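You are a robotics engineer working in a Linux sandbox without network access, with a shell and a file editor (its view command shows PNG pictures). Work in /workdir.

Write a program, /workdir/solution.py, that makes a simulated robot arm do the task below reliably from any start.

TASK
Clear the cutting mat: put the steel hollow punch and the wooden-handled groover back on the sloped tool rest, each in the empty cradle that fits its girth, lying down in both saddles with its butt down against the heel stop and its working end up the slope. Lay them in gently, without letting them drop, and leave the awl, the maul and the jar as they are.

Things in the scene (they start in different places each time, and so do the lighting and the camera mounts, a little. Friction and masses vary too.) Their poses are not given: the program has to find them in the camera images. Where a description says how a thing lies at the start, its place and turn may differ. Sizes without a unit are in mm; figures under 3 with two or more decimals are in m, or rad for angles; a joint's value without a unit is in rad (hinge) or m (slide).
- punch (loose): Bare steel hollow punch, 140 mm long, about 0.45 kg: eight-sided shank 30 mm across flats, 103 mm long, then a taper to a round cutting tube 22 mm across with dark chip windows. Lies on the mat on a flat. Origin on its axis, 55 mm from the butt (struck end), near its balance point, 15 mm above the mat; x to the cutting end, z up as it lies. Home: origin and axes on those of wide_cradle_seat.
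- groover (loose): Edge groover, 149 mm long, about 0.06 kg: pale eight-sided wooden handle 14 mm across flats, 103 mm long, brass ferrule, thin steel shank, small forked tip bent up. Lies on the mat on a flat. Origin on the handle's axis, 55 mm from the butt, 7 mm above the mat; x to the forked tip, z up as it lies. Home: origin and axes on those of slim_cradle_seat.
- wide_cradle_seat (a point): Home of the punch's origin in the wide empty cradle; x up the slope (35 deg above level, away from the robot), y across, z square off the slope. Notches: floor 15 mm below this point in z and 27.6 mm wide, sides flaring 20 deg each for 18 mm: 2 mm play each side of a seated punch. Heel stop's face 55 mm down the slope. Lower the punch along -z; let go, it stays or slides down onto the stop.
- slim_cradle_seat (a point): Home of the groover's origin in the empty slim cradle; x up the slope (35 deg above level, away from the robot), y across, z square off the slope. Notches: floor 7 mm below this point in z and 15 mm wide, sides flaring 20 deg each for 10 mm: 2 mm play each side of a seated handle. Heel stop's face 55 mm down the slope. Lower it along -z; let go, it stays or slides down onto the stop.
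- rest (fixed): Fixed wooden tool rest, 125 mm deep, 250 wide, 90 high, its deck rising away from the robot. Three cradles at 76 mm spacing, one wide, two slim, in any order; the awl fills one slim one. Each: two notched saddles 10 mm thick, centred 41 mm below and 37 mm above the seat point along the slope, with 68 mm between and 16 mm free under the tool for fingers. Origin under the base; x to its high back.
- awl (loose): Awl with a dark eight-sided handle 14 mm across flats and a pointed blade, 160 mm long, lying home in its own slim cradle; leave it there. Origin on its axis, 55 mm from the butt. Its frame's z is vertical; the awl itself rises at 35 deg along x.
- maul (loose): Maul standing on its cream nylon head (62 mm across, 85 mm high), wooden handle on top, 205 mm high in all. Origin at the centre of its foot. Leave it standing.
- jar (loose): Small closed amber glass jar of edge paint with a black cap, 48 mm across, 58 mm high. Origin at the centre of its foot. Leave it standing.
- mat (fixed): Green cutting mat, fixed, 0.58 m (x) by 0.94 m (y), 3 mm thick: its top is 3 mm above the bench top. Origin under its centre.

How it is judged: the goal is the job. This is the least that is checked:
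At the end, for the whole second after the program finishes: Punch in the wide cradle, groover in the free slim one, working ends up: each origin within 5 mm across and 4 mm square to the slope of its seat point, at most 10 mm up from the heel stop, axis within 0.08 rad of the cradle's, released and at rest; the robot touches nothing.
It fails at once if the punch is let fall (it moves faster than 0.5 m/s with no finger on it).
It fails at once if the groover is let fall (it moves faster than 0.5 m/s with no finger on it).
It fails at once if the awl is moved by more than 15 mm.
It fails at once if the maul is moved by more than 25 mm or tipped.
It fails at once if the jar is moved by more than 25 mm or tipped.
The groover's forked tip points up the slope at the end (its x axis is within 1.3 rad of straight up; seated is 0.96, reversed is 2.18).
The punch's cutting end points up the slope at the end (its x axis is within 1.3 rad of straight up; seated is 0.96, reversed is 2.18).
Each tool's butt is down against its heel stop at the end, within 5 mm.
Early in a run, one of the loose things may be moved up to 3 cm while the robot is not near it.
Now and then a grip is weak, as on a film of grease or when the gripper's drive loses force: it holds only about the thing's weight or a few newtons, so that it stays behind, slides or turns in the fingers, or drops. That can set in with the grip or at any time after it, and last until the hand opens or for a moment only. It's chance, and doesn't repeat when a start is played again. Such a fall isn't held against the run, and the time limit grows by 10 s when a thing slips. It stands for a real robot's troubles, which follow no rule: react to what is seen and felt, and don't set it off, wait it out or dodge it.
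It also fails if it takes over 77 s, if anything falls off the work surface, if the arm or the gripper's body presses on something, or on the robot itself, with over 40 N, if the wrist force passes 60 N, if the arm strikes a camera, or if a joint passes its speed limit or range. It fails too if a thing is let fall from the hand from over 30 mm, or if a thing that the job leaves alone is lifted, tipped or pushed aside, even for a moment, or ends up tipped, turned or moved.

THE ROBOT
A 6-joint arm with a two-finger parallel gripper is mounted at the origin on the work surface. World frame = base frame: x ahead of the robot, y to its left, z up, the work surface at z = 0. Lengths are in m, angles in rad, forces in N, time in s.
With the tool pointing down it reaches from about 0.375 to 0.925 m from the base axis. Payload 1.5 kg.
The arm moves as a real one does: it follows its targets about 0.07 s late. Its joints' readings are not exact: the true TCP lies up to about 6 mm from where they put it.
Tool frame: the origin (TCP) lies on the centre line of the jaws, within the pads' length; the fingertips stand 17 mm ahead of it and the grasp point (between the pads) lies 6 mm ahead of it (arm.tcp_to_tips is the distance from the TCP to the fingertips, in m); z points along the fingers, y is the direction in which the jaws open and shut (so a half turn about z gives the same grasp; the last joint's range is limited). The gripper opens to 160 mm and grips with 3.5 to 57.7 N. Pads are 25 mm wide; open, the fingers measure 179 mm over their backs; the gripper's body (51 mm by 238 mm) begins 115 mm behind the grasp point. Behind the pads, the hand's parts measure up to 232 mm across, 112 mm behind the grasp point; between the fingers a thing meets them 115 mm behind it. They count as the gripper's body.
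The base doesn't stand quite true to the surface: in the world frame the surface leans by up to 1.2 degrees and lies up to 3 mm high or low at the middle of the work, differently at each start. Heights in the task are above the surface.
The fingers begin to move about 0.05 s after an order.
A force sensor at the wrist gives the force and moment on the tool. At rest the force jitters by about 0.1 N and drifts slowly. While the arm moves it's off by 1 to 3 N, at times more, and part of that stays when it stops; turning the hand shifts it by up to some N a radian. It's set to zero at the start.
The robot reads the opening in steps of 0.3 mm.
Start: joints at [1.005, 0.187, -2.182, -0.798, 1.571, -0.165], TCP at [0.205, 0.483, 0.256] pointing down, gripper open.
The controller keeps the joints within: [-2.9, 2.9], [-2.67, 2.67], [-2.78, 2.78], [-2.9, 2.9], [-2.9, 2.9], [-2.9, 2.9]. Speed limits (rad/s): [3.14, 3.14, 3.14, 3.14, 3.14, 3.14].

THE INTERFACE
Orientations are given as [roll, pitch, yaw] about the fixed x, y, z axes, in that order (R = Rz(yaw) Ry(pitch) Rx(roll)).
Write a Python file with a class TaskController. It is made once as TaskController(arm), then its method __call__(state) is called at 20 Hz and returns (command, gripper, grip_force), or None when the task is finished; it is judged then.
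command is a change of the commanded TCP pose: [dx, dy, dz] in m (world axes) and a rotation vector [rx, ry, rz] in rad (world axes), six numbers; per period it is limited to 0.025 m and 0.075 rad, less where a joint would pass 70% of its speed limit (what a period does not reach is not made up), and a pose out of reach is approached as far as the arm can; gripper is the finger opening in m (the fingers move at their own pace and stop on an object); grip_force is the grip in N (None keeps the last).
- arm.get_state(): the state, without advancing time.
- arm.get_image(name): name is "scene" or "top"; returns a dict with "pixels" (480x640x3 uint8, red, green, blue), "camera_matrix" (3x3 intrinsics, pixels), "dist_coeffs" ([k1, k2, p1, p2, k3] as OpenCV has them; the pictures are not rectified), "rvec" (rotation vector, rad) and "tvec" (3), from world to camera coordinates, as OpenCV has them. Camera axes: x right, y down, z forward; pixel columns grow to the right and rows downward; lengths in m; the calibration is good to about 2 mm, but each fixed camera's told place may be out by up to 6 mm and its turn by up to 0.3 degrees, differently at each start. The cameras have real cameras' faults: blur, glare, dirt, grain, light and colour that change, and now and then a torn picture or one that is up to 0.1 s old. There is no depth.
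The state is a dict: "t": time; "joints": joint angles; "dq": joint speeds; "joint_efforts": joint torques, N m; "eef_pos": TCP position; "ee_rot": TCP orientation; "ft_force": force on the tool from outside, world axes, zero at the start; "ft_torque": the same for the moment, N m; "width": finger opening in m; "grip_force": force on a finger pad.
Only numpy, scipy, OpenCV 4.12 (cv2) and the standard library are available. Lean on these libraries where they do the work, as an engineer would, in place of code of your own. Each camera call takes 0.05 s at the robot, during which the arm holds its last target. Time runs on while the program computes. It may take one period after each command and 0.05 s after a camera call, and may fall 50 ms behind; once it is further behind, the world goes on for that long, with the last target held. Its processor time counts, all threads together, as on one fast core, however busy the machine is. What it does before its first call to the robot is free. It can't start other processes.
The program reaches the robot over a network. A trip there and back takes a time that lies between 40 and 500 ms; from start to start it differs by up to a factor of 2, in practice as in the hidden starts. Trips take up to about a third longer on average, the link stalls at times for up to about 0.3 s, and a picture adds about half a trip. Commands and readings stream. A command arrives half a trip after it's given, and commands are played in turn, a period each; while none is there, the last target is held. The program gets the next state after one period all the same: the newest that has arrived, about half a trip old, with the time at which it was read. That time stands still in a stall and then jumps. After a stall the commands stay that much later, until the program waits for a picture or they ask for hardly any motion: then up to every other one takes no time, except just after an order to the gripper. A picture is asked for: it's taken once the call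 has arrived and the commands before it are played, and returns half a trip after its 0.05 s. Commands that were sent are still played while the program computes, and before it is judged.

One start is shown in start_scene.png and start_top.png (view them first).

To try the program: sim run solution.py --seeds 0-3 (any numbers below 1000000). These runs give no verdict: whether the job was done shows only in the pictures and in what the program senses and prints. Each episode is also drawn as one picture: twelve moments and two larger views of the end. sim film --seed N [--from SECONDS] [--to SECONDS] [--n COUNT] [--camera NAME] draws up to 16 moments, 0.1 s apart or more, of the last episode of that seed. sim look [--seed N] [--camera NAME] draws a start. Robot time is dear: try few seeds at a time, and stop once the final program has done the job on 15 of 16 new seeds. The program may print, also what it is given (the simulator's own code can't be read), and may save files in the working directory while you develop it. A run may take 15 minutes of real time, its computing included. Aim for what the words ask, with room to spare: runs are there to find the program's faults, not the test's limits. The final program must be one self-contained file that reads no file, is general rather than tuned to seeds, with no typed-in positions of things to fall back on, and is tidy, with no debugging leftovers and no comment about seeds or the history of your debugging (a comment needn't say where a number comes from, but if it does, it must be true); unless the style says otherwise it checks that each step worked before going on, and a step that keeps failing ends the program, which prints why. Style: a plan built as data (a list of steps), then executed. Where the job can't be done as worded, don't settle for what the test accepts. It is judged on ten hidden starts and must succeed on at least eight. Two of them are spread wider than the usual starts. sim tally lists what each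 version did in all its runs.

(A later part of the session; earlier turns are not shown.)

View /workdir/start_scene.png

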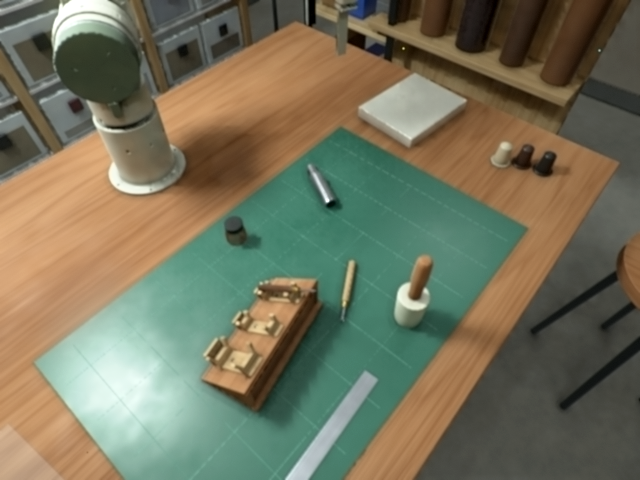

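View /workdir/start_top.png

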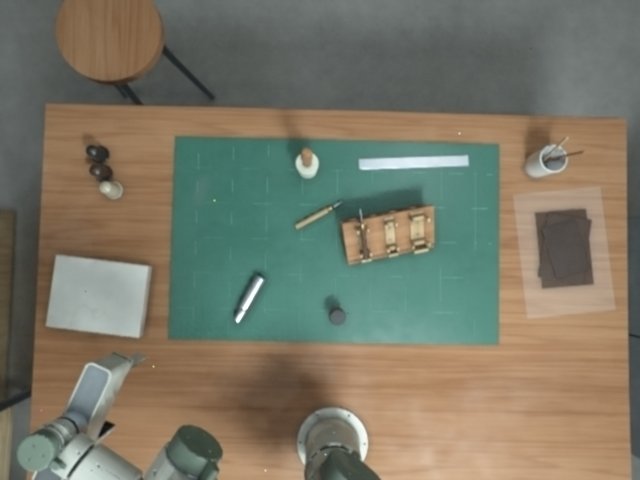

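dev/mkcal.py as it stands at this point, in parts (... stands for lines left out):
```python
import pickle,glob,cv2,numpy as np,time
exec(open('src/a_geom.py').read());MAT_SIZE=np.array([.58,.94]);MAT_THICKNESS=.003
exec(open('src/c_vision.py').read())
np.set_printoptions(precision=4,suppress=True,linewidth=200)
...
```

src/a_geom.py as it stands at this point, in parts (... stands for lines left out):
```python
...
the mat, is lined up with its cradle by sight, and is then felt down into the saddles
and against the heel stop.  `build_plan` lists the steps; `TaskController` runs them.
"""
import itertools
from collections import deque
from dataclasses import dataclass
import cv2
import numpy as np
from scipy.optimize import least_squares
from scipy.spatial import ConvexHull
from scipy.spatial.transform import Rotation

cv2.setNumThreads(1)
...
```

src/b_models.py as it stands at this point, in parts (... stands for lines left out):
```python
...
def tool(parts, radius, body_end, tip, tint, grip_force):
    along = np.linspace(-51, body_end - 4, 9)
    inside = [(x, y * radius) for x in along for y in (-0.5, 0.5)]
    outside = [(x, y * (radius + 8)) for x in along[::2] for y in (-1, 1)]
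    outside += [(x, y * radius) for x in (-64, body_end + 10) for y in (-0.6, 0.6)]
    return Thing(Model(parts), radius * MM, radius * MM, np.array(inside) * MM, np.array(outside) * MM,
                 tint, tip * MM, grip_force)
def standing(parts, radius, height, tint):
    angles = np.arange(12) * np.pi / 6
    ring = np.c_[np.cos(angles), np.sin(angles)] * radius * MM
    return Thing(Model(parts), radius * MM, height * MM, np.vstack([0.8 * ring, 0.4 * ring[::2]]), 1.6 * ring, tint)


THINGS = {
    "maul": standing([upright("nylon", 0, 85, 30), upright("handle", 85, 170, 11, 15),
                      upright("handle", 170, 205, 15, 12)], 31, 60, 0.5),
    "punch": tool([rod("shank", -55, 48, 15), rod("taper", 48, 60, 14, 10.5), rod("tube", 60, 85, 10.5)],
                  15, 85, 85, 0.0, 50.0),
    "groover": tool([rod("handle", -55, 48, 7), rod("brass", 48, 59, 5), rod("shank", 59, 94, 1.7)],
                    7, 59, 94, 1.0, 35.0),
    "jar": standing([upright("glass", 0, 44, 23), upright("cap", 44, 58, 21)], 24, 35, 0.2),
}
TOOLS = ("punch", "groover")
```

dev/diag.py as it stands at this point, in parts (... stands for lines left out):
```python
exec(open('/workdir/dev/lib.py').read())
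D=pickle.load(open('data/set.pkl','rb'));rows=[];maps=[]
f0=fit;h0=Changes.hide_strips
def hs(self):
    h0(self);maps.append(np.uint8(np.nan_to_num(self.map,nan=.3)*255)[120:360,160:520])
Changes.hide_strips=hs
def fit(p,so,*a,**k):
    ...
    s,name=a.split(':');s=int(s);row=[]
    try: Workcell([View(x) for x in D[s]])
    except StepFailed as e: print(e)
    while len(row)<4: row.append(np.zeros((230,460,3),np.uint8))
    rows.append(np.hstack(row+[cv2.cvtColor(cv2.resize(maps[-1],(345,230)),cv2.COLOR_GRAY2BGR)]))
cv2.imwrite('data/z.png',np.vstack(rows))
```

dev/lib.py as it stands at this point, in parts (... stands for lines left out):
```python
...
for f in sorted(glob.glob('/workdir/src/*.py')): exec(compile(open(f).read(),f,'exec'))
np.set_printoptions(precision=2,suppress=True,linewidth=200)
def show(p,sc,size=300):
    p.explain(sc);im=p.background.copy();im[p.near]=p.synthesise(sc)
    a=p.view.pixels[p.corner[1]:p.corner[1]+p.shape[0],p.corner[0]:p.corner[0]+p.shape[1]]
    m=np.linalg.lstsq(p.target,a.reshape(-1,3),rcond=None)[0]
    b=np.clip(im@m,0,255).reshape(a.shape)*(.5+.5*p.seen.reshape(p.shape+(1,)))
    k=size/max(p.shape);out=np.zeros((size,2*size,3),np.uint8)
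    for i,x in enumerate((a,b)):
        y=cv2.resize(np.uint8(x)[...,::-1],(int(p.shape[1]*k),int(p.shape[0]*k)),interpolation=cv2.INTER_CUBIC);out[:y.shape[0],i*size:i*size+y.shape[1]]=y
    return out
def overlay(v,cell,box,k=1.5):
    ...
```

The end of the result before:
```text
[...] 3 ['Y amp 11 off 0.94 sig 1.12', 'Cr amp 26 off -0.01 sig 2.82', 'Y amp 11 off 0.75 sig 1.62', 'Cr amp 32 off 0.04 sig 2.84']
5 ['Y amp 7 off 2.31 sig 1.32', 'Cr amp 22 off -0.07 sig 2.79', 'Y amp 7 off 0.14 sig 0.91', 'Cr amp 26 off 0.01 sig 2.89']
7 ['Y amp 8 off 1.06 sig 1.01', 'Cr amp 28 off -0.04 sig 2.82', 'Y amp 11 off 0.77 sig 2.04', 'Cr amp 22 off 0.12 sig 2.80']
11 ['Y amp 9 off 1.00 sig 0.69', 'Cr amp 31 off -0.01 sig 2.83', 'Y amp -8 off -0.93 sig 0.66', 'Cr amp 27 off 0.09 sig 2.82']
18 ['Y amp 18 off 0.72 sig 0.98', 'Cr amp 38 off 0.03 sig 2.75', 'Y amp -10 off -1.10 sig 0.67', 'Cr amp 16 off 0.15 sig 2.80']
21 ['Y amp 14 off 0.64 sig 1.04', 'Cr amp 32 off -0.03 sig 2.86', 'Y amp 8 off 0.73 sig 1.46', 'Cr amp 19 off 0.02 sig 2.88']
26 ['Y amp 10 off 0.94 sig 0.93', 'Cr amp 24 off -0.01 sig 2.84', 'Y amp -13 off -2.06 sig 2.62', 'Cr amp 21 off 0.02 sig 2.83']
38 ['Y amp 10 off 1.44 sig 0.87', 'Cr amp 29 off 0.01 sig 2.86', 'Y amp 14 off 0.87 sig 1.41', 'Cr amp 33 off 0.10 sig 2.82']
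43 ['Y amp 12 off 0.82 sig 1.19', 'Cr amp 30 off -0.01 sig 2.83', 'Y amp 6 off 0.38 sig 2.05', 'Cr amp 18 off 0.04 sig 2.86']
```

```bash
cd /workdir; python3 - <<'E'
s=open('src/d_fit.py').read()
head='''# ---------------------------------------------------------------- fitting models to pictures
#
# A scene is a list of (model, pose, anchor).  Entries are drawn in order of their
# anchors' distance from the camera, the farthest first.

SUPERSAMPLE = 3
LUMA_BLUR, CHROMA_BLUR = 1.0, 2.8       # px, measured on the mat's edges
TO_YCC = np.float32([[0.299, 0.587, 0.114], [0.701, -0.587, -0.114], [-0.299, -0.587, 0.886]])


def blur(image, sigma):
    size = 2 * round(2.2 * sigma) + 1
    return cv2.GaussianBlur(image, (size, size), sigma).reshape(image.shape)


def scene_clouds(scene):
    return [apply(pose, model.vertices) for model, pose, _ in scene]


class Band:
    """The brightness or the colour of a patch, explained by one free value per face."""

    def __init__(self, target, background, seen, sigma, likeness):
        self.target, self.background = (image.reshape(seen.size, -1) for image in (target, background))
        self.seen, self.sigma, self.likeness = seen, sigma, likeness

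    def explain(self, cover, differences, shadow=None):
        """Returns the misfit.  Without a given `shadow`, dark background passes for one."""
        cover = blur(cover, self.sigma).reshape(self.seen.size, -1)
        self.near = np.flatnonzero((cover[:, 0] < 0.998) & self.seen)
        self.cover, self.weight = cover[self.near, 1:], np.float32(1)
        self.shadow = 0 if shadow is None else shadow
        rest = self.target - cover[:, :1] * self.background
        for _ in range(3 if shadow is None else 1):
            weighted = self.cover * self.weight
            self.solver = np.linalg.inv(weighted.T @ self.cover + self.likeness * differences) @ weighted.T
            self.values = self.solver @ (rest + self.shadow * self.background)[self.near]
            error = rest.copy()
            error[self.near] -= self.cover @ self.values
            if shadow is None:
                self.shadow = np.clip(-0.85 * error / self.background, 0, 0.7 * cover[:, :1] ** 2)
            error += self.shadow * self.background
            self.error = error[self.near]
            self.weight = 1 / (1 + np.sum(self.error ** 2, 1, keepdims=True) / 8)
        return float(8 * np.log1p(np.sum(error[self.seen] ** 2, 1) / 8).sum())


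class Patch:
    """The part of a picture around a scene."""

    def __init__(self, look, scene, margin=10):
        uv, size = look.view.project(np.vstack(scene_clouds(scene))), look.unknown.shape[::-1]
        low = np.clip(uv.min(0) - margin, 0, np.subtract(size, 8)).astype(int)
        high = np.clip(uv.max(0) + margin + 1, low + 8, size).astype(int)
        window = np.s_[low[1]:high[1], low[0]:high[0]]
        picture, background = (image[window] @ TO_YCC.T for image in (look.view.pixels + 1, look.background))
        self.view, self.corner, self.shape, self.labels = look.view, low, picture.shape[:2], {}
        noise, seen = 0.04 * (background[..., 0].mean() + 20), ~look.unknown[window].ravel()
        picture, background = picture / noise, background / noise
        self.bands = (Band(picture[..., 0], background[..., 0], seen, LUMA_BLUR, 0.3),
                      Band(picture[..., 1:], background[..., 1:], seen, CHROMA_BLUR, 10.0))

'''
draw=s[s.index("    def draw"):s.index("    def explain")]
mid='''    def explain(self, scene):
        """Gives every face the colour that suits the picture best; returns the misfit."""
        canvas, count = self.draw(scene), len(self.labels) + 1
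        rows, columns = (np.arange(n) // SUPERSAMPLE for n in canvas.shape)
        index = (rows[:, None] * self.shape[1] + columns) * count + canvas
        cover = np.bincount(index.ravel(), minlength=np.prod(self.shape) * count)
        cover = np.float32(cover).reshape(*self.shape, count) / SUPERSAMPLE ** 2
        materials = np.array([shade[0] for shade in self.labels])
        same = materials[:, None] == materials
        differences = np.float32(1.001 * np.eye(count - 1) - same / same.sum(1))
        luma, chroma = self.bands
        cost = luma.explain(cover, differences)
        shadow = blur(luma.shadow.reshape(self.shape), CHROMA_BLUR).reshape(-1, 1)
        return cost + chroma.explain(cover, differences, shadow)

    def slopes(self, pairs):
        """For each band, how its pixels change between the scenes of each pair, per half step."""
        values = np.hstack([band.values for band in self.bands])
        palette = np.zeros((256, 4), np.float32)
        palette[0, 3] = 1
        palette[1:, :3] = values.mean(0)
        palette[1:len(values) + 1, :3] = values
        slopes = [], []
        for pair in pairs:
            ahead, behind = (cv2.resize(palette.take(self.draw(scene), 0), self.shape[::-1],
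                                        interpolation=cv2.INTER_AREA) for scene in pair)
            for band, channels, out in zip(self.bands, (np.s_[:1], np.s_[1:3]), slopes):
                change = blur(ahead - behind, band.sigma).reshape(-1, 4)[band.near] / 2
                out.append(change[:, channels] + change[:, 3:] * band.background[band.near])
        return zip(self.bands, map(np.array, slopes))


'''
tail=s[s.index("def misfit"):]
tail=tail.replace('''        for patch in (patch for patch in patches if len(patch.near)):
            slopes = np.array([patch.synthesise(a) - patch.synthesise(b) for a, b in pairs]) / 2
            slopes -= patch.cover @ (patch.solver @ slopes)
            weighted = (slopes * patch.weight).reshape(len(x), -1)
            normal += weighted @ slopes.reshape(len(x), -1).T
            pull += weighted @ patch.error.ravel()
''','''        for band, slopes in (entry for patch in patches for entry in patch.slopes(pairs)):
            slopes -= band.cover @ (band.solver @ slopes)
            weighted = (slopes * band.weight).reshape(len(x), -1)
            normal += weighted @ slopes.reshape(len(x), -1).T
            pull += weighted @ band.error.ravel()
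''').replace("for gain in (1.7, 0.7)","for gain in (2.0, 0.8)").replace("max() / 4)","max() / 2.5)").replace("< 0.12","< 0.08")
open('src/d_fit.py','w').write(head+draw+mid+tail)

s=open('src/e_cell.py').read()
a=s.index("def mask_of");b=s.index("    def hide_strips")
s=s[:a]+'''def mask_of(view, clouds, margin=3):
    """The pixels within `margin` of the convex outline of any of the point clouds."""
    mask = np.zeros(view.pixels.shape[:2], np.uint8)
    for cloud in clouds:
        cv2.fillConvexPoly(mask, cv2.convexHull(np.int32(np.round(view.project(cloud)))), 1)
    return cv2.dilate(mask, cv2.getStructuringElement(cv2.MORPH_ELLIPSE, (2 * margin + 1,) * 2)) > 0


class Look:
    """A picture set against `empty`, the same view without the loose things.

    `background` is `empty` in the present light; `change` runs from 0 to 1 with the
    picture's difference from it; `tint` from 0 for steel to 1 for wood.
    """

    def __init__(self, view, empty, mat_colour, unknown):
        picture = blur(view.pixels, 0.7) + 10
        ratio = cv2.log(picture / (empty + 10))
        light = (local_median(ratio * 100 + 128, ~unknown) - 128) / 100
        self.view, self.unknown, self.background = view, unknown, np.maximum((empty + 10) * cv2.exp(light) - 9, 1)
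        weighted = cv2.transform(ratio - light, (np.eye(3) - 0.28) / 0.3)       # colour counts, shade hardly
        self.change = np.clip(np.sqrt(cv2.transform(weighted * weighted, np.ones((1, 3)))) - 0.1, 0, 1)
        blueness = picture[..., 2] / picture[..., 1] * ((mat_colour[1] + 10) / (mat_colour[2] + 10))
        self.tint = np.clip((1.03 - blueness) / 0.12, 0, 1)

    def without(self, clouds):
        """The same look with what lies behind the point clouds left out."""
        other = copy.copy(self)
        other.unknown = self.unknown | mask_of(self.view, clouds)
        return other

'''+s[b:]
a=s.index("    def hide_strips");b=s.index("    def points")
s=s[:a]+'''    def strips(self):
        """Outlines of whatever is much longer than a tool, such as a rule on the mat."""
        mask = cv2.morphologyEx(np.uint8((self.change > 0.25) & ~self.unknown), cv2.MORPH_OPEN, np.ones((3, 3)))
        scale = self.view.eye[2] / self.view.matrix[0, 0]
        boxes = map(cv2.minAreaRect, cv2.findContours(mask, cv2.RETR_LIST, cv2.CHAIN_APPROX_SIMPLE)[0])
        return [cv2.boxPoints(box) for box in boxes if max(box[1]) * scale > 0.24
                and self.change[int(box[0][1]), int(box[0][0])] > 0.25 and min(box[1]) * scale < 0.07]

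'''+s[b:]
s=s.replace("self.view.plan_view(self.map, plane","self.view.plan_view(self.change * ~self.unknown, plane").replace("grid > 0.45","grid > 0.3")
s=s.replace('''        total = 0
        for sign, points, image in ((1, thing.inside, self.map * (1 - 0.7 * np.abs(self.tint - thing.tint))),
                                    (-0.8, thing.outside, self.map)):''','''        change, total = np.where(self.unknown, np.float32(np.nan), self.change), 0
        match = 1 if thing.tint is None else 1 - 0.7 * np.abs(self.tint - thing.tint)
        for sign, points, image in ((1, thing.inside, change * match), (-0.8, thing.outside, change)):''')
a=s.index("def best_pose");b=s.index("def lying_poses")
s=s[:a]+'''def support(looks, thing, poses):
    return np.mean([look.score(thing, poses) for look in looks], axis=0)


'''+s[b:]
s=s[:s.index("class Workcell")]+'''class Workcell:
    """What is known about the bench.  Poses are in the world frame as the cameras see it."""

    FOUND = 0.15                # least score at which a thing counts as seen

    def __init__(self, views):
        self.mat = align_cameras(views, rough_mat(views[0]))
        self.cameras = [view.pose for view in views]
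        inner = apply(self.mat, corners((*(0.015 - MAT_SIZE / 2), 0), (*(MAT_SIZE / 2 - 0.015), 0)))
        on_mat = [mask_of(view, [inner], 0) for view in views]
        clear = [mask & (view.green() > 5) for view, mask in zip(views, on_mat)]
        self.mat_colours = [np.median(view.pixels[mask][::20], axis=0) for view, mask in zip(views, clear)]
        self.empty = [np.where(mask[..., None], local_median(view.pixels, known), view.pixels)
                      for view, mask, known in zip(views, on_mat, clear)]
        looks = self.looks(views, [])
        self.rest, self.order = self.find_rest(looks)
        self.seats = rest_seats(self.rest, self.order)
        fixed = scene_clouds(rest_scene(self.rest, self.order))
        fixed += [self.on_mat_below(views[0], strip) for strip in looks[0].without(fixed).strips()]
        for view, empty in zip(views, self.empty):
            mask = mask_of(view, fixed, 6)
            empty[mask] = view.pixels[mask]
        looks, self.poses = [look.without(fixed) for look in looks], {}
        for name in THINGS:
            others = [look.without(self.clouds()) for look in looks]
            pose, score = self.search(name, others, [(self.lying_plane(name), MAT_SIZE)])
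            if score < self.FOUND:
                raise StepFailed(f"the {name} is not to be seen on the mat")
            self.poses[name] = self.refine(name, others, pose, either_way=True)

    def on_mat_below(self, view, uv):
        camera = inv(view.pose @ self.mat)
        rays = view.rays(uv) @ camera[:3, :3].T
        return apply(self.mat, camera[:3, 3] - rays * camera[2, 3] / rays[:, 2:])

    def find_rest(self, looks):
        """The rest's pose and the order of its cradles."""
        cell, corner, top = 3 * MM, -MAT_SIZE / 2 + 0.02, looks[0].view
        wood = top.plan_view(top.green(), self.mat @ shift(*corner, 0.05), cell, (300, 180)) < 0
        wood = cv2.morphologyEx(np.uint8(wood), cv2.MORPH_CLOSE, np.ones((3, 3)))
        wood = cv2.morphologyEx(wood, cv2.MORPH_OPEN, cv2.getStructuringElement(cv2.MORPH_ELLIPSE, (25, 25)))
        contours = cv2.findContours(wood, cv2.RETR_EXTERNAL, cv2.CHAIN_APPROX_SIMPLE)[0]
        if not contours:
            raise StepFailed("the tool rest is not to be seen")
        centre, size, angle = cv2.minAreaRect(max(contours, key=cv2.contourArea))
        yaw = np.radians((angle + (90 if size[0] > size[1] else 0) + 90) % 180 - 90)
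        rough = self.mat @ planar(*(corner + np.array(centre) * cell), yaw)
        orders, order, x = list(itertools.permutations(CRADLES)), None, np.zeros(4)
        patches = [Patch(look, rest_scene(rough, orders[0])) for look in looks]
        for _ in range(3):
            best = min(orders, key=lambda o: misfit(patches, rest_scene(rough @ planar(*x), o)))
            if best == order:
                break
            order = best
            x, _ = fit(patches, lambda x: rest_scene(rough @ planar(*x), order),
                       [MM, MM, 0.01, MM], [0.02, 0.02, 0.1, 0.5 * MM], x, rounds=10)
        return rough @ planar(*x), order

    def lying_plane(self, name):
        return self.mat @ shift(z=THINGS[name].radius if name in TOOLS else 0)

    def clouds(self, but=None):
        return [apply(pose, THINGS[name].model.vertices) for name, pose in self.poses.items() if name != but]

    def looks(self, views, hidden):
        return [Look(view, empty, colour, mask_of(view, hidden, 5))
                for view, empty, colour in zip(views, self.empty, self.mat_colours)]

    def search(self, name, looks, planes):
        """The best rough pose of a thing on any of the (plane, size) patches, and its score."""
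        thing, found = THINGS[name], [(None, -1.0)]
        for plane, size in planes:
            points = looks[0].points(plane @ shift(z=0 if thing.tip else thing.height), size)
            if len(points):
                poses = lying_poses(plane, points, thing)
                scores = support(looks, thing, poses)
                found.append((poses[np.argmax(scores)], scores.max()))
        return max(found, key=lambda pair: pair[1])

    def refine(self, name, looks, pose, either_way=False, on_mat=True):
        """Fits a thing's model to the pictures, starting from a rough pose."""
        thing = THINGS[name]
        starts = [pose, reversed_tool(thing, pose)] if thing.tip and either_way else [pose]
        patches = [Patch(look, [entry for start in starts for entry in thing_scene(name, start)]) for look in looks]
        free = [0, 1] if not thing.tip else [0, 1, 5] if on_mat else [0, 1, 5, 2, 4]
        basis, steps = np.eye(6)[free], np.array([MM, MM, MM, 0.02, 0.02, 0.02])[free]
        results = []
        for start in starts:
            def scene_of(x):
                return thing_scene(name, start @ nudge(x @ basis))
            x, cost = fit(patches, scene_of, steps, 10 * steps, rounds=4)
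            if thing.tip:
                x, cost = fit(patches, scene_of, steps, 10 * steps, best_along(patches, scene_of, x, 0), rounds=4)
            results.append((cost, start @ nudge(x @ basis)))
        return min(results, key=lambda result: result[0])[1]

'''
s=s.replace("def lying_poses",'''def best_along(patches, scene_of, x, axis):
    """Scans one of the fit's lengths, for a tool's ends are too far apart to draw it in."""
    trials = x + np.outer(np.arange(-12, 13, 3) * MM, np.eye(len(x))[axis])
    return min(trials, key=lambda trial: misfit(patches, scene_of(trial)))


def lying_poses''')
open('src/e_cell.py','w').write(s)
s=open('src/a_geom.py').read().replace("import itertools","import copy\nimport itertools").replace("from scipy.spatial import ConvexHull\n","")
open('src/a_geom.py','w').write(s)
s=open('src/b_models.py').read()
s=s.replace("(radius + 8))","(radius + 13))").replace("(-64, body_end + 10)","(-68, body_end + 14)").replace("31, 60, 0.5)","31, 60, 0.7)").replace("24, 35, 0.2)","24, 35, None)").replace("1.6 * ring","1.7 * ring")
a=s.index('    "punch": tool(');b=s.index('    "groover": tool(');c=s.index('    "jar": st')
s=s[:a]+s[b:c]+s[a:b]+s[c:]
open('src/b_models.py','w').write(s)

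s=open('dev/lib.py').read()
a=s.index("    p.explain(sc)");b=s.index("    k=size")
s=s[:a]+'''    p.explain(sc);ims=[]
    for bd in p.bands:
        im=bd.background*(1-bd.shadow);im[bd.near]=bd.target[bd.near]-bd.error;ims.append(im)
    a=p.view.pixels[p.corner[1]:p.corner[1]+p.shape[0],p.corner[0]:p.corner[0]+p.shape[1]]
    m=np.linalg.lstsq(np.hstack([bd.target for bd in p.bands]),a.reshape(-1,3),rcond=None)[0]
    b=np.clip(np.hstack(ims)@m,0,255).reshape(a.shape)*(.5+.5*p.bands[0].seen.reshape(p.shape+(1,)))
    cv=p.draw(sc)
'''+s[b:]
s=s.replace(";out[:y.shape[0]","\n        if i: y[cv2.morphologyEx(cv2.resize(np.uint8(cv>0),y.shape[1::-1]),cv2.MORPH_GRADIENT,np.ones((2,2)))>0]=(0,0,255)\n        out[:y.shape[0]")
open('dev/lib.py','w').write(s)
s=open('dev/diag.py').read()
s=s.replace("Changes.hide_strips","Look.strips").replace("h0(self);maps.append(np.uint8(np.nan_to_num(self.map,nan=.3)*255)[120:360,160:520])","maps.append(np.uint8(self.change*255)[120:360,160:520]);return h0(self)").replace("np.hstack(row+","np.hstack(row[2:4]+row[6:8]+").replace("len(row)<4","len(row)<8")
open('dev/diag.py','w').write(s)
E
export OPENBLAS_NUM_THREADS=1; python3 dev/diag.py 5:punch 43:groover 26:groover 32:punch 21:groover 18:punch 38:punch; cp data/z.png data/z1.png;  python3 dev/survey.py data/set.pkl
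```

View /workdir/data/z1.png

View /workdir/data/z.png

```text
5 [  1.09  -2.93 -51.72] 9387.350758156677 [3302.3572998046875, 6083.676605224609]
5 [  9.5   -4.12 -88.16] 5637.881184622515 [2220.1712951660156, 3407.568069458008]
5 [  3.47   5.77 -89.82] 8419.692397618728 [3585.3114013671875, 4829.139404296875]
5 [  12.15    5.13 -104.99] 7152.4563003322655 [3590.44677734375, 3545.888153076172]
43 [  6.12   1.84 100.7 ] 9161.884239689272 [6476.440887451172, 2680.1528930664062]
43 [  6.12   1.84 100.7 ] 9161.884239689272 [6476.440887451172, 2680.1528930664062]
43 [-6.42 -1.94 91.51] 9294.328592760543 [6647.456604003906, 2641.5997619628906]
43 [-6.42 -1.94 91.51] 9294.328592760543 [6647.456604003906, 2641.5997619628906]
26 [ -6.89  -2.   103.  ] 3312.473396209881 [1073.8143157958984, 2232.42236328125]
26 [ -9.89  -2.   103.  ] 3247.3420076761167 [1061.1192779541016, 2175.9595947265625]
26 [  8.61   1.69 101.58] 4023.4905439301046 [1534.6908874511719, 2480.5755004882812]
26 [  9.45   1.83 102.04] 4023.0136431449573 [1545.0491638183594, 2468.4730834960938]
32 [ 10.61  -0.09 -61.81] 8003.145799600811 [3567.796356201172, 4425.580169677734]
32 [  13.94   -1.04 -106.16] 5992.3330287024555 [3251.9021911621094, 2722.5418853759766]
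32 [   1.04    2.02 -107.07] 7027.889014710354 [3196.8963928222656, 3828.286376953125]
32 [ -16.06    3.89 -118.08] 4391.011978221527 [2091.2418823242188, 2275.147933959961]
21 [ 2.21  1.57 29.49] 6301.655688986695 [5064.41259765625, 1236.4833374023438]
21 [ 2.21  1.57 29.49] 6301.655688986695 [5064.41259765625, 1236.4833374023438]
21 [-4.16 -1.62 34.49] 6620.277739068933 [5223.73876953125, 1394.707275390625]
21 [-4.16 -1.62 34.49] 6620.277739068933 [5223.73876953125, 1394.707275390625]
18 [ 0.5  -1.96 35.35] 5943.285200874061 [1857.2609252929688, 4085.4483032226562]
18 [ 0.5  -1.96 35.35] 5943.285200874061 [1857.2609252929688, 4085.4483032226562]
18 [-0.25  0.4  12.98] 7633.895394835296 [2784.4740295410156, 4849.369873046875]
18 [-0.25  0.4  12.98] 7633.895394835296 [2784.4740295410156, 4849.369873046875]
38 [ -2.63  -0.79 -35.77] 7914.515721153697 [4007.2628479003906, 3906.39208984375]
38 [ -3.11  -2.63 -42.39] 6895.197875294294 [3137.193817138672, 3756.31689453125]
38 [  0.64  -0.02 -62.57] 5069.660454388465 [2713.8963317871094, 2354.948486328125]
38 [  0.64  -0.02 -62.57] 5069.660454388465 [2713.8963317871094, 2354.948486328125]
0 1.06s 93248 maul 0.43 23971 groover 0.51 4288 4288 4398 4398 punch 0.33 8416 5654 6578 4607 jar 0.58 3570 [ 0.58 -0.19] -0.24 -1.2
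1 1.01s 81022 maul 0.51 12964 groover 0.59 3146 3146 3494 3494 punch 0.40 5799 5628 6753 6753 jar 0.56 2437 [ 0.57 -0.13] 0.22 -2.5
2 0.97s 92351 maul 0.43 18990 groover 0.80 14306 14268 15689 15616 punch 0.70 13486 13486 11298 11298 jar 0.75 3809 [ 0.55 -0.19] -0.21 -2.0
3 0.88s 71808 maul 0.42 18766 groover 0.82 4631 4631 3134 3134 punch 0.55 13324 13052 15558 15558 jar 0.70 2876 [ 0.53 -0.19] 0.04 -3.3
4 1.04s 85115 maul 0.45 23003 groover 0.84 4320 4320 3003 3003 punch 0.67 10265 9920 6906 6906 jar 0.55 3625 [ 0.61 -0.17] -0.21 -1.8
5 0.98s 104307 maul 0.44 15055 groover 0.64 8639 8639 8115 8115 punch 0.42 9387 5637 8419 7152 jar 0.67 4790 [ 0.6  -0.15] -0.11 -1.7
6 0.92s 70735 maul 0.52 24553 groover 0.82 6840 6770 5313 5313 punch 0.63 12230 12230 10926 10229 jar 0.61 3337 [ 0.58 -0.18] -0.06 -2.3
7 1.12s 78902 maul 0.39 21289 groover 0.73 1987 1987 2826 2826 punch 0.67 15822 15766 15886 14997 jar 0.74 2588 [ 0.58 -0.14] -0.13 -3.1
8 0.89s 71040 maul 0.45 19027 groover 0.82 3878 3878 2522 2522 punch 0.71 8467 8467 6517 6517 jar 0.68 4031 [ 0.56 -0.13] 0.14 -1.9
9 0.90s 103699 maul 0.40 27780 groover 0.52 4482 4482 4702 4702 punch 0.55 8436 8397 10000 9996 jar 0.68 5045 [ 0.61 -0.19] 0.14 -2.2
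10 1.05s 103341 maul 0.49 13341 groover 0.81 4551 4551 5215 5145 punch 0.41 6762 6560 5115 5115 jar 0.63 2476 [ 0.61 -0.19] -0.18 -1.4
11 the jar is not to be seen on the mat ['64179', 'maul 0.37', '18572', 'groover 0.56', '4965', '4965', '6147', '5924', 'punch 0.50', '4985', '4859', '6691', '6612', 'jar -1.00']
12 0.94s 72038 maul 0.40 17764 groover 0.72 1975 1955 2715 2715 punch 0.56 3544 3530 4996 4996 jar 0.71 1984 [ 0.55 -0.13] -0.16 -4.1
13 0.95s 80203 maul 0.35 21196 groover 0.71 2524 2524 2957 2957 punch 0.52 11149 9633 12490 11062 jar 0.65 3827 [ 0.61 -0.14] -0.12 -1.9
14 1.14s 101865 maul 0.32 16536 groover 0.72 6617 6597 7242 7242 punch 0.63 9045 8026 9044 9022 jar 0.51 23103 [ 0.6  -0.18] 0.18 -4.0
15 0.97s 61914 maul 0.35 18792 groover 0.72 3722 3722 4694 4694 punch 0.55 6351 6351 4204 2800 jar 0.52 25467 [ 0.59 -0.14] -0.23 -5.0
16 0.95s 58075 maul 0.39 22668 groover 0.84 1880 1873 2949 2949 punch 0.55 6879 6151 8235 8116 jar 0.53 2361 [ 0.58 -0.18] -0.07 -2.2
17 0.91s 86381 maul 0.43 15815 groover 0.65 7232 7232 6807 6807 punch 0.44 9896 9633 7977 7788 jar 0.66 3680 [ 0.6 -0.2] -0.07 -1.0
18 0.91s 56977 maul 0.40 15548 groover 0.90 5209 5209 4293 4293 punch 0.62 5943 5943 7633 7633 jar 0.43 1600 [ 0.56 -0.15] -0.21 -0.8
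19 0.94s 71161 maul 0.41 16376 groover 0.81 3460 3460 2293 2293 punch 0.76 6765 6659 10347 10347 jar 0.69 3140 [ 0.56 -0.14] -0.22 -4.4
20 0.96s 70141 maul 0.39 24635 groover 0.84 9392 9292 10776 10217 punch 0.79 11359 10300 8499 8301 jar 0.62 3731 [ 0.55 -0.17] 0.01 -2.2
21 1.14s 76094 maul 0.35 16437 groover 0.47 6301 6301 6620 6620 punch 0.40 7509 7185 8484 8224 jar 0.58 1329 [ 0.59 -0.16] -0.20 -4.6
22 1.11s 77554 maul 0.43 21946 groover 0.82 5324 5324 6804 6804 punch 0.65 12010 12010 10069 8906 jar 0.65 2606 [ 0.56 -0.19] 0.08 -3.5
23 1.13s 59606 maul 0.39 28613 groover 0.88 7442 7399 6548 6548 punch 0.59 5408 5408 6796 6733 jar 0.50 27033 [ 0.59 -0.16] -0.19 -5.3
24 0.96s 93245 maul 0.35 30834 groover 0.79 6381 6381 4673 4673 punch 0.68 12616 12616 8628 8628 jar 0.70 2861 [ 0.55 -0.18] -0.00 -3.2
25 1.12s 68807 maul 0.37 28490 groover 0.29 1395 1378 1772 1772 punch 0.42 2560 2560 3130 3130 jar 0.68 1951 [ 0.54 -0.21] -0.06 -3.1
26 0.91s 67207 maul 0.46 23271 groover 0.79 3312 3247 4023 4023 punch 0.67 12824 12091 8231 8025 jar 0.59 2741 [ 0.57 -0.19] 0.11 -2.6
27 0.98s 71359 maul 0.36 16167 groover 0.80 4180 4180 2901 2901 punch 0.53 8323 7225 7189 6138 jar 0.75 2097 [ 0.59 -0.18] -0.09 -3.0
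28 1.02s 79675 maul 0.36 26863 groover 0.78 3685 3685 5958 5958 punch 0.71 5804 5804 6808 6808 jar 0.49 24068 [ 0.6  -0.14] -0.23 -3.4
29 0.96s 63284 maul 0.35 13530 groover 0.40 2722 2721 2321 2306 punch 0.48 9558 8895 10847 10685 jar 0.54 1688 [ 0.53 -0.17] -0.12 -1.2
30 0.88s 97280 maul 0.41 19930 groover 0.85 5317 5317 3453 3453 punch 0.74 9474 8831 7260 6152 jar 0.67 3287 [ 0.55 -0.18] 0.04 -2.8
31 0.83s 72614 maul 0.40 24284 groover 0.86 9898 9898 11058 11050 punch 0.71 9743 9582 6764 6764 jar 0.58 3940 [ 0.61 -0.2 ] -0.01 -2.2
32 0.86s 74767 maul 0.37 15369 groover 0.73 2554 2432 2876 2876 punch 0.28 8003 5992 7027 4391 jar 0.65 2999 [ 0.54 -0.16] -0.09 -2.8
33 0.84s 70527 maul 0.47 20321 groover 0.88 5924 5924 5096 5096 punch 0.70 6905 6905 9948 9948 jar 0.63 4916 [ 0.57 -0.17] -0.13 -2.6
34 0.91s 77706 maul 0.38 20505 groover 0.74 3874 3874 5660 5660 punch 0.81 12196 11976 11944 11944 jar 0.64 27647 [ 0.53 -0.14] 0.08 -2.4
35 0.81s 60013 maul 0.49 21310 groover 0.79 3566 3566 4317 4317 punch 0.46 4826 4826 6566 6566 jar 0.55 1729 [ 0.56 -0.17] 0.22 -2.3
36 0.97s 62246 maul 0.39 20273 groover 0.79 3416 3210 2196 2194 punch 0.55 6377 5586 7278 7278 jar 0.44 24624 [ 0.54 -0.18] -0.05 -3.3
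37 0.96s 106658 maul 0.39 22775 groover 0.59 5778 5778 5133 5120 punch 0.53 16524 16303 12064 12064 jar 0.69 3931 [ 0.59 -0.16] 0.10 -2.0
38 1.21s 101666 maul 0.29 14438 groover 0.53 13302 13173 11894 11894 punch 0.41 7914 6895 5069 5069 jar 0.41 20442 [ 0.57 -0.19] 0.07 -2.5
39 0.97s 61235 maul 0.37 21754 groover 0.59 7123 7123 5532 5532 punch 0.57 5200 5200 6459 6403 jar 0.52 24618 [ 0.57 -0.17] -0.10 -6.0
40 0.99s 73058 maul 0.40 21428 groover 0.85 3601 3601 4243 4224 punch 0.39 6018 6018 4643 4606 jar 0.64 4660 [ 0.59 -0.16] -0.22 -2.4
41 1.12s 72088 maul 0.36 18484 groover 0.76 2940 2930 4292 4284 punch 0.58 3988 3988 5073 5073 jar 0.67 2674 [ 0.61 -0.15] 0.16 -3.5
42 1.19s 77999 maul 0.35 20428 groover 0.82 4372 4372 3292 3254 punch 0.67 5213 5213 5525 5525 jar 0.54 26611 [ 0.59 -0.18] 0.10 -3.1
43 1.05s 89588 maul 0.53 13418 groover 0.51 9161 9161 9294 9294 punch 0.53 15841 15392 12914 12914 jar 0.53 2305 [ 0.59 -0.21] 0.17 -1.8
44 0.92s 67773 maul 0.46 24091 groover 0.46 3955 3955 4379 4376 punch 0.42 7934 7860 4644 4573 jar 0.52 2297 [ 0.54 -0.19] 0.23 -2.7
45 1.00s 91314 maul 0.44 26765 groover 0.88 5521 5521 4325 4325 punch 0.55 12879 12659 9972 9775 jar 0.57 5357 [ 0.58 -0.17] 0.16 -3.3
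46 0.95s 117422 maul 0.44 18241 groover 0.88 5650 5650 4607 4607 punch 0.60 14967 14967 11736 9738 jar 0.60 8164 [ 0.61 -0.2 ] 0.06 -2.2
47 0.96s 88219 maul 0.46 20750 groover 0.75 3251 3251 2110 2094 punch 0.63 7888 7554 9047 8665 jar 0.67 3475 [ 0.59 -0.15] -0.20 -3.2
```

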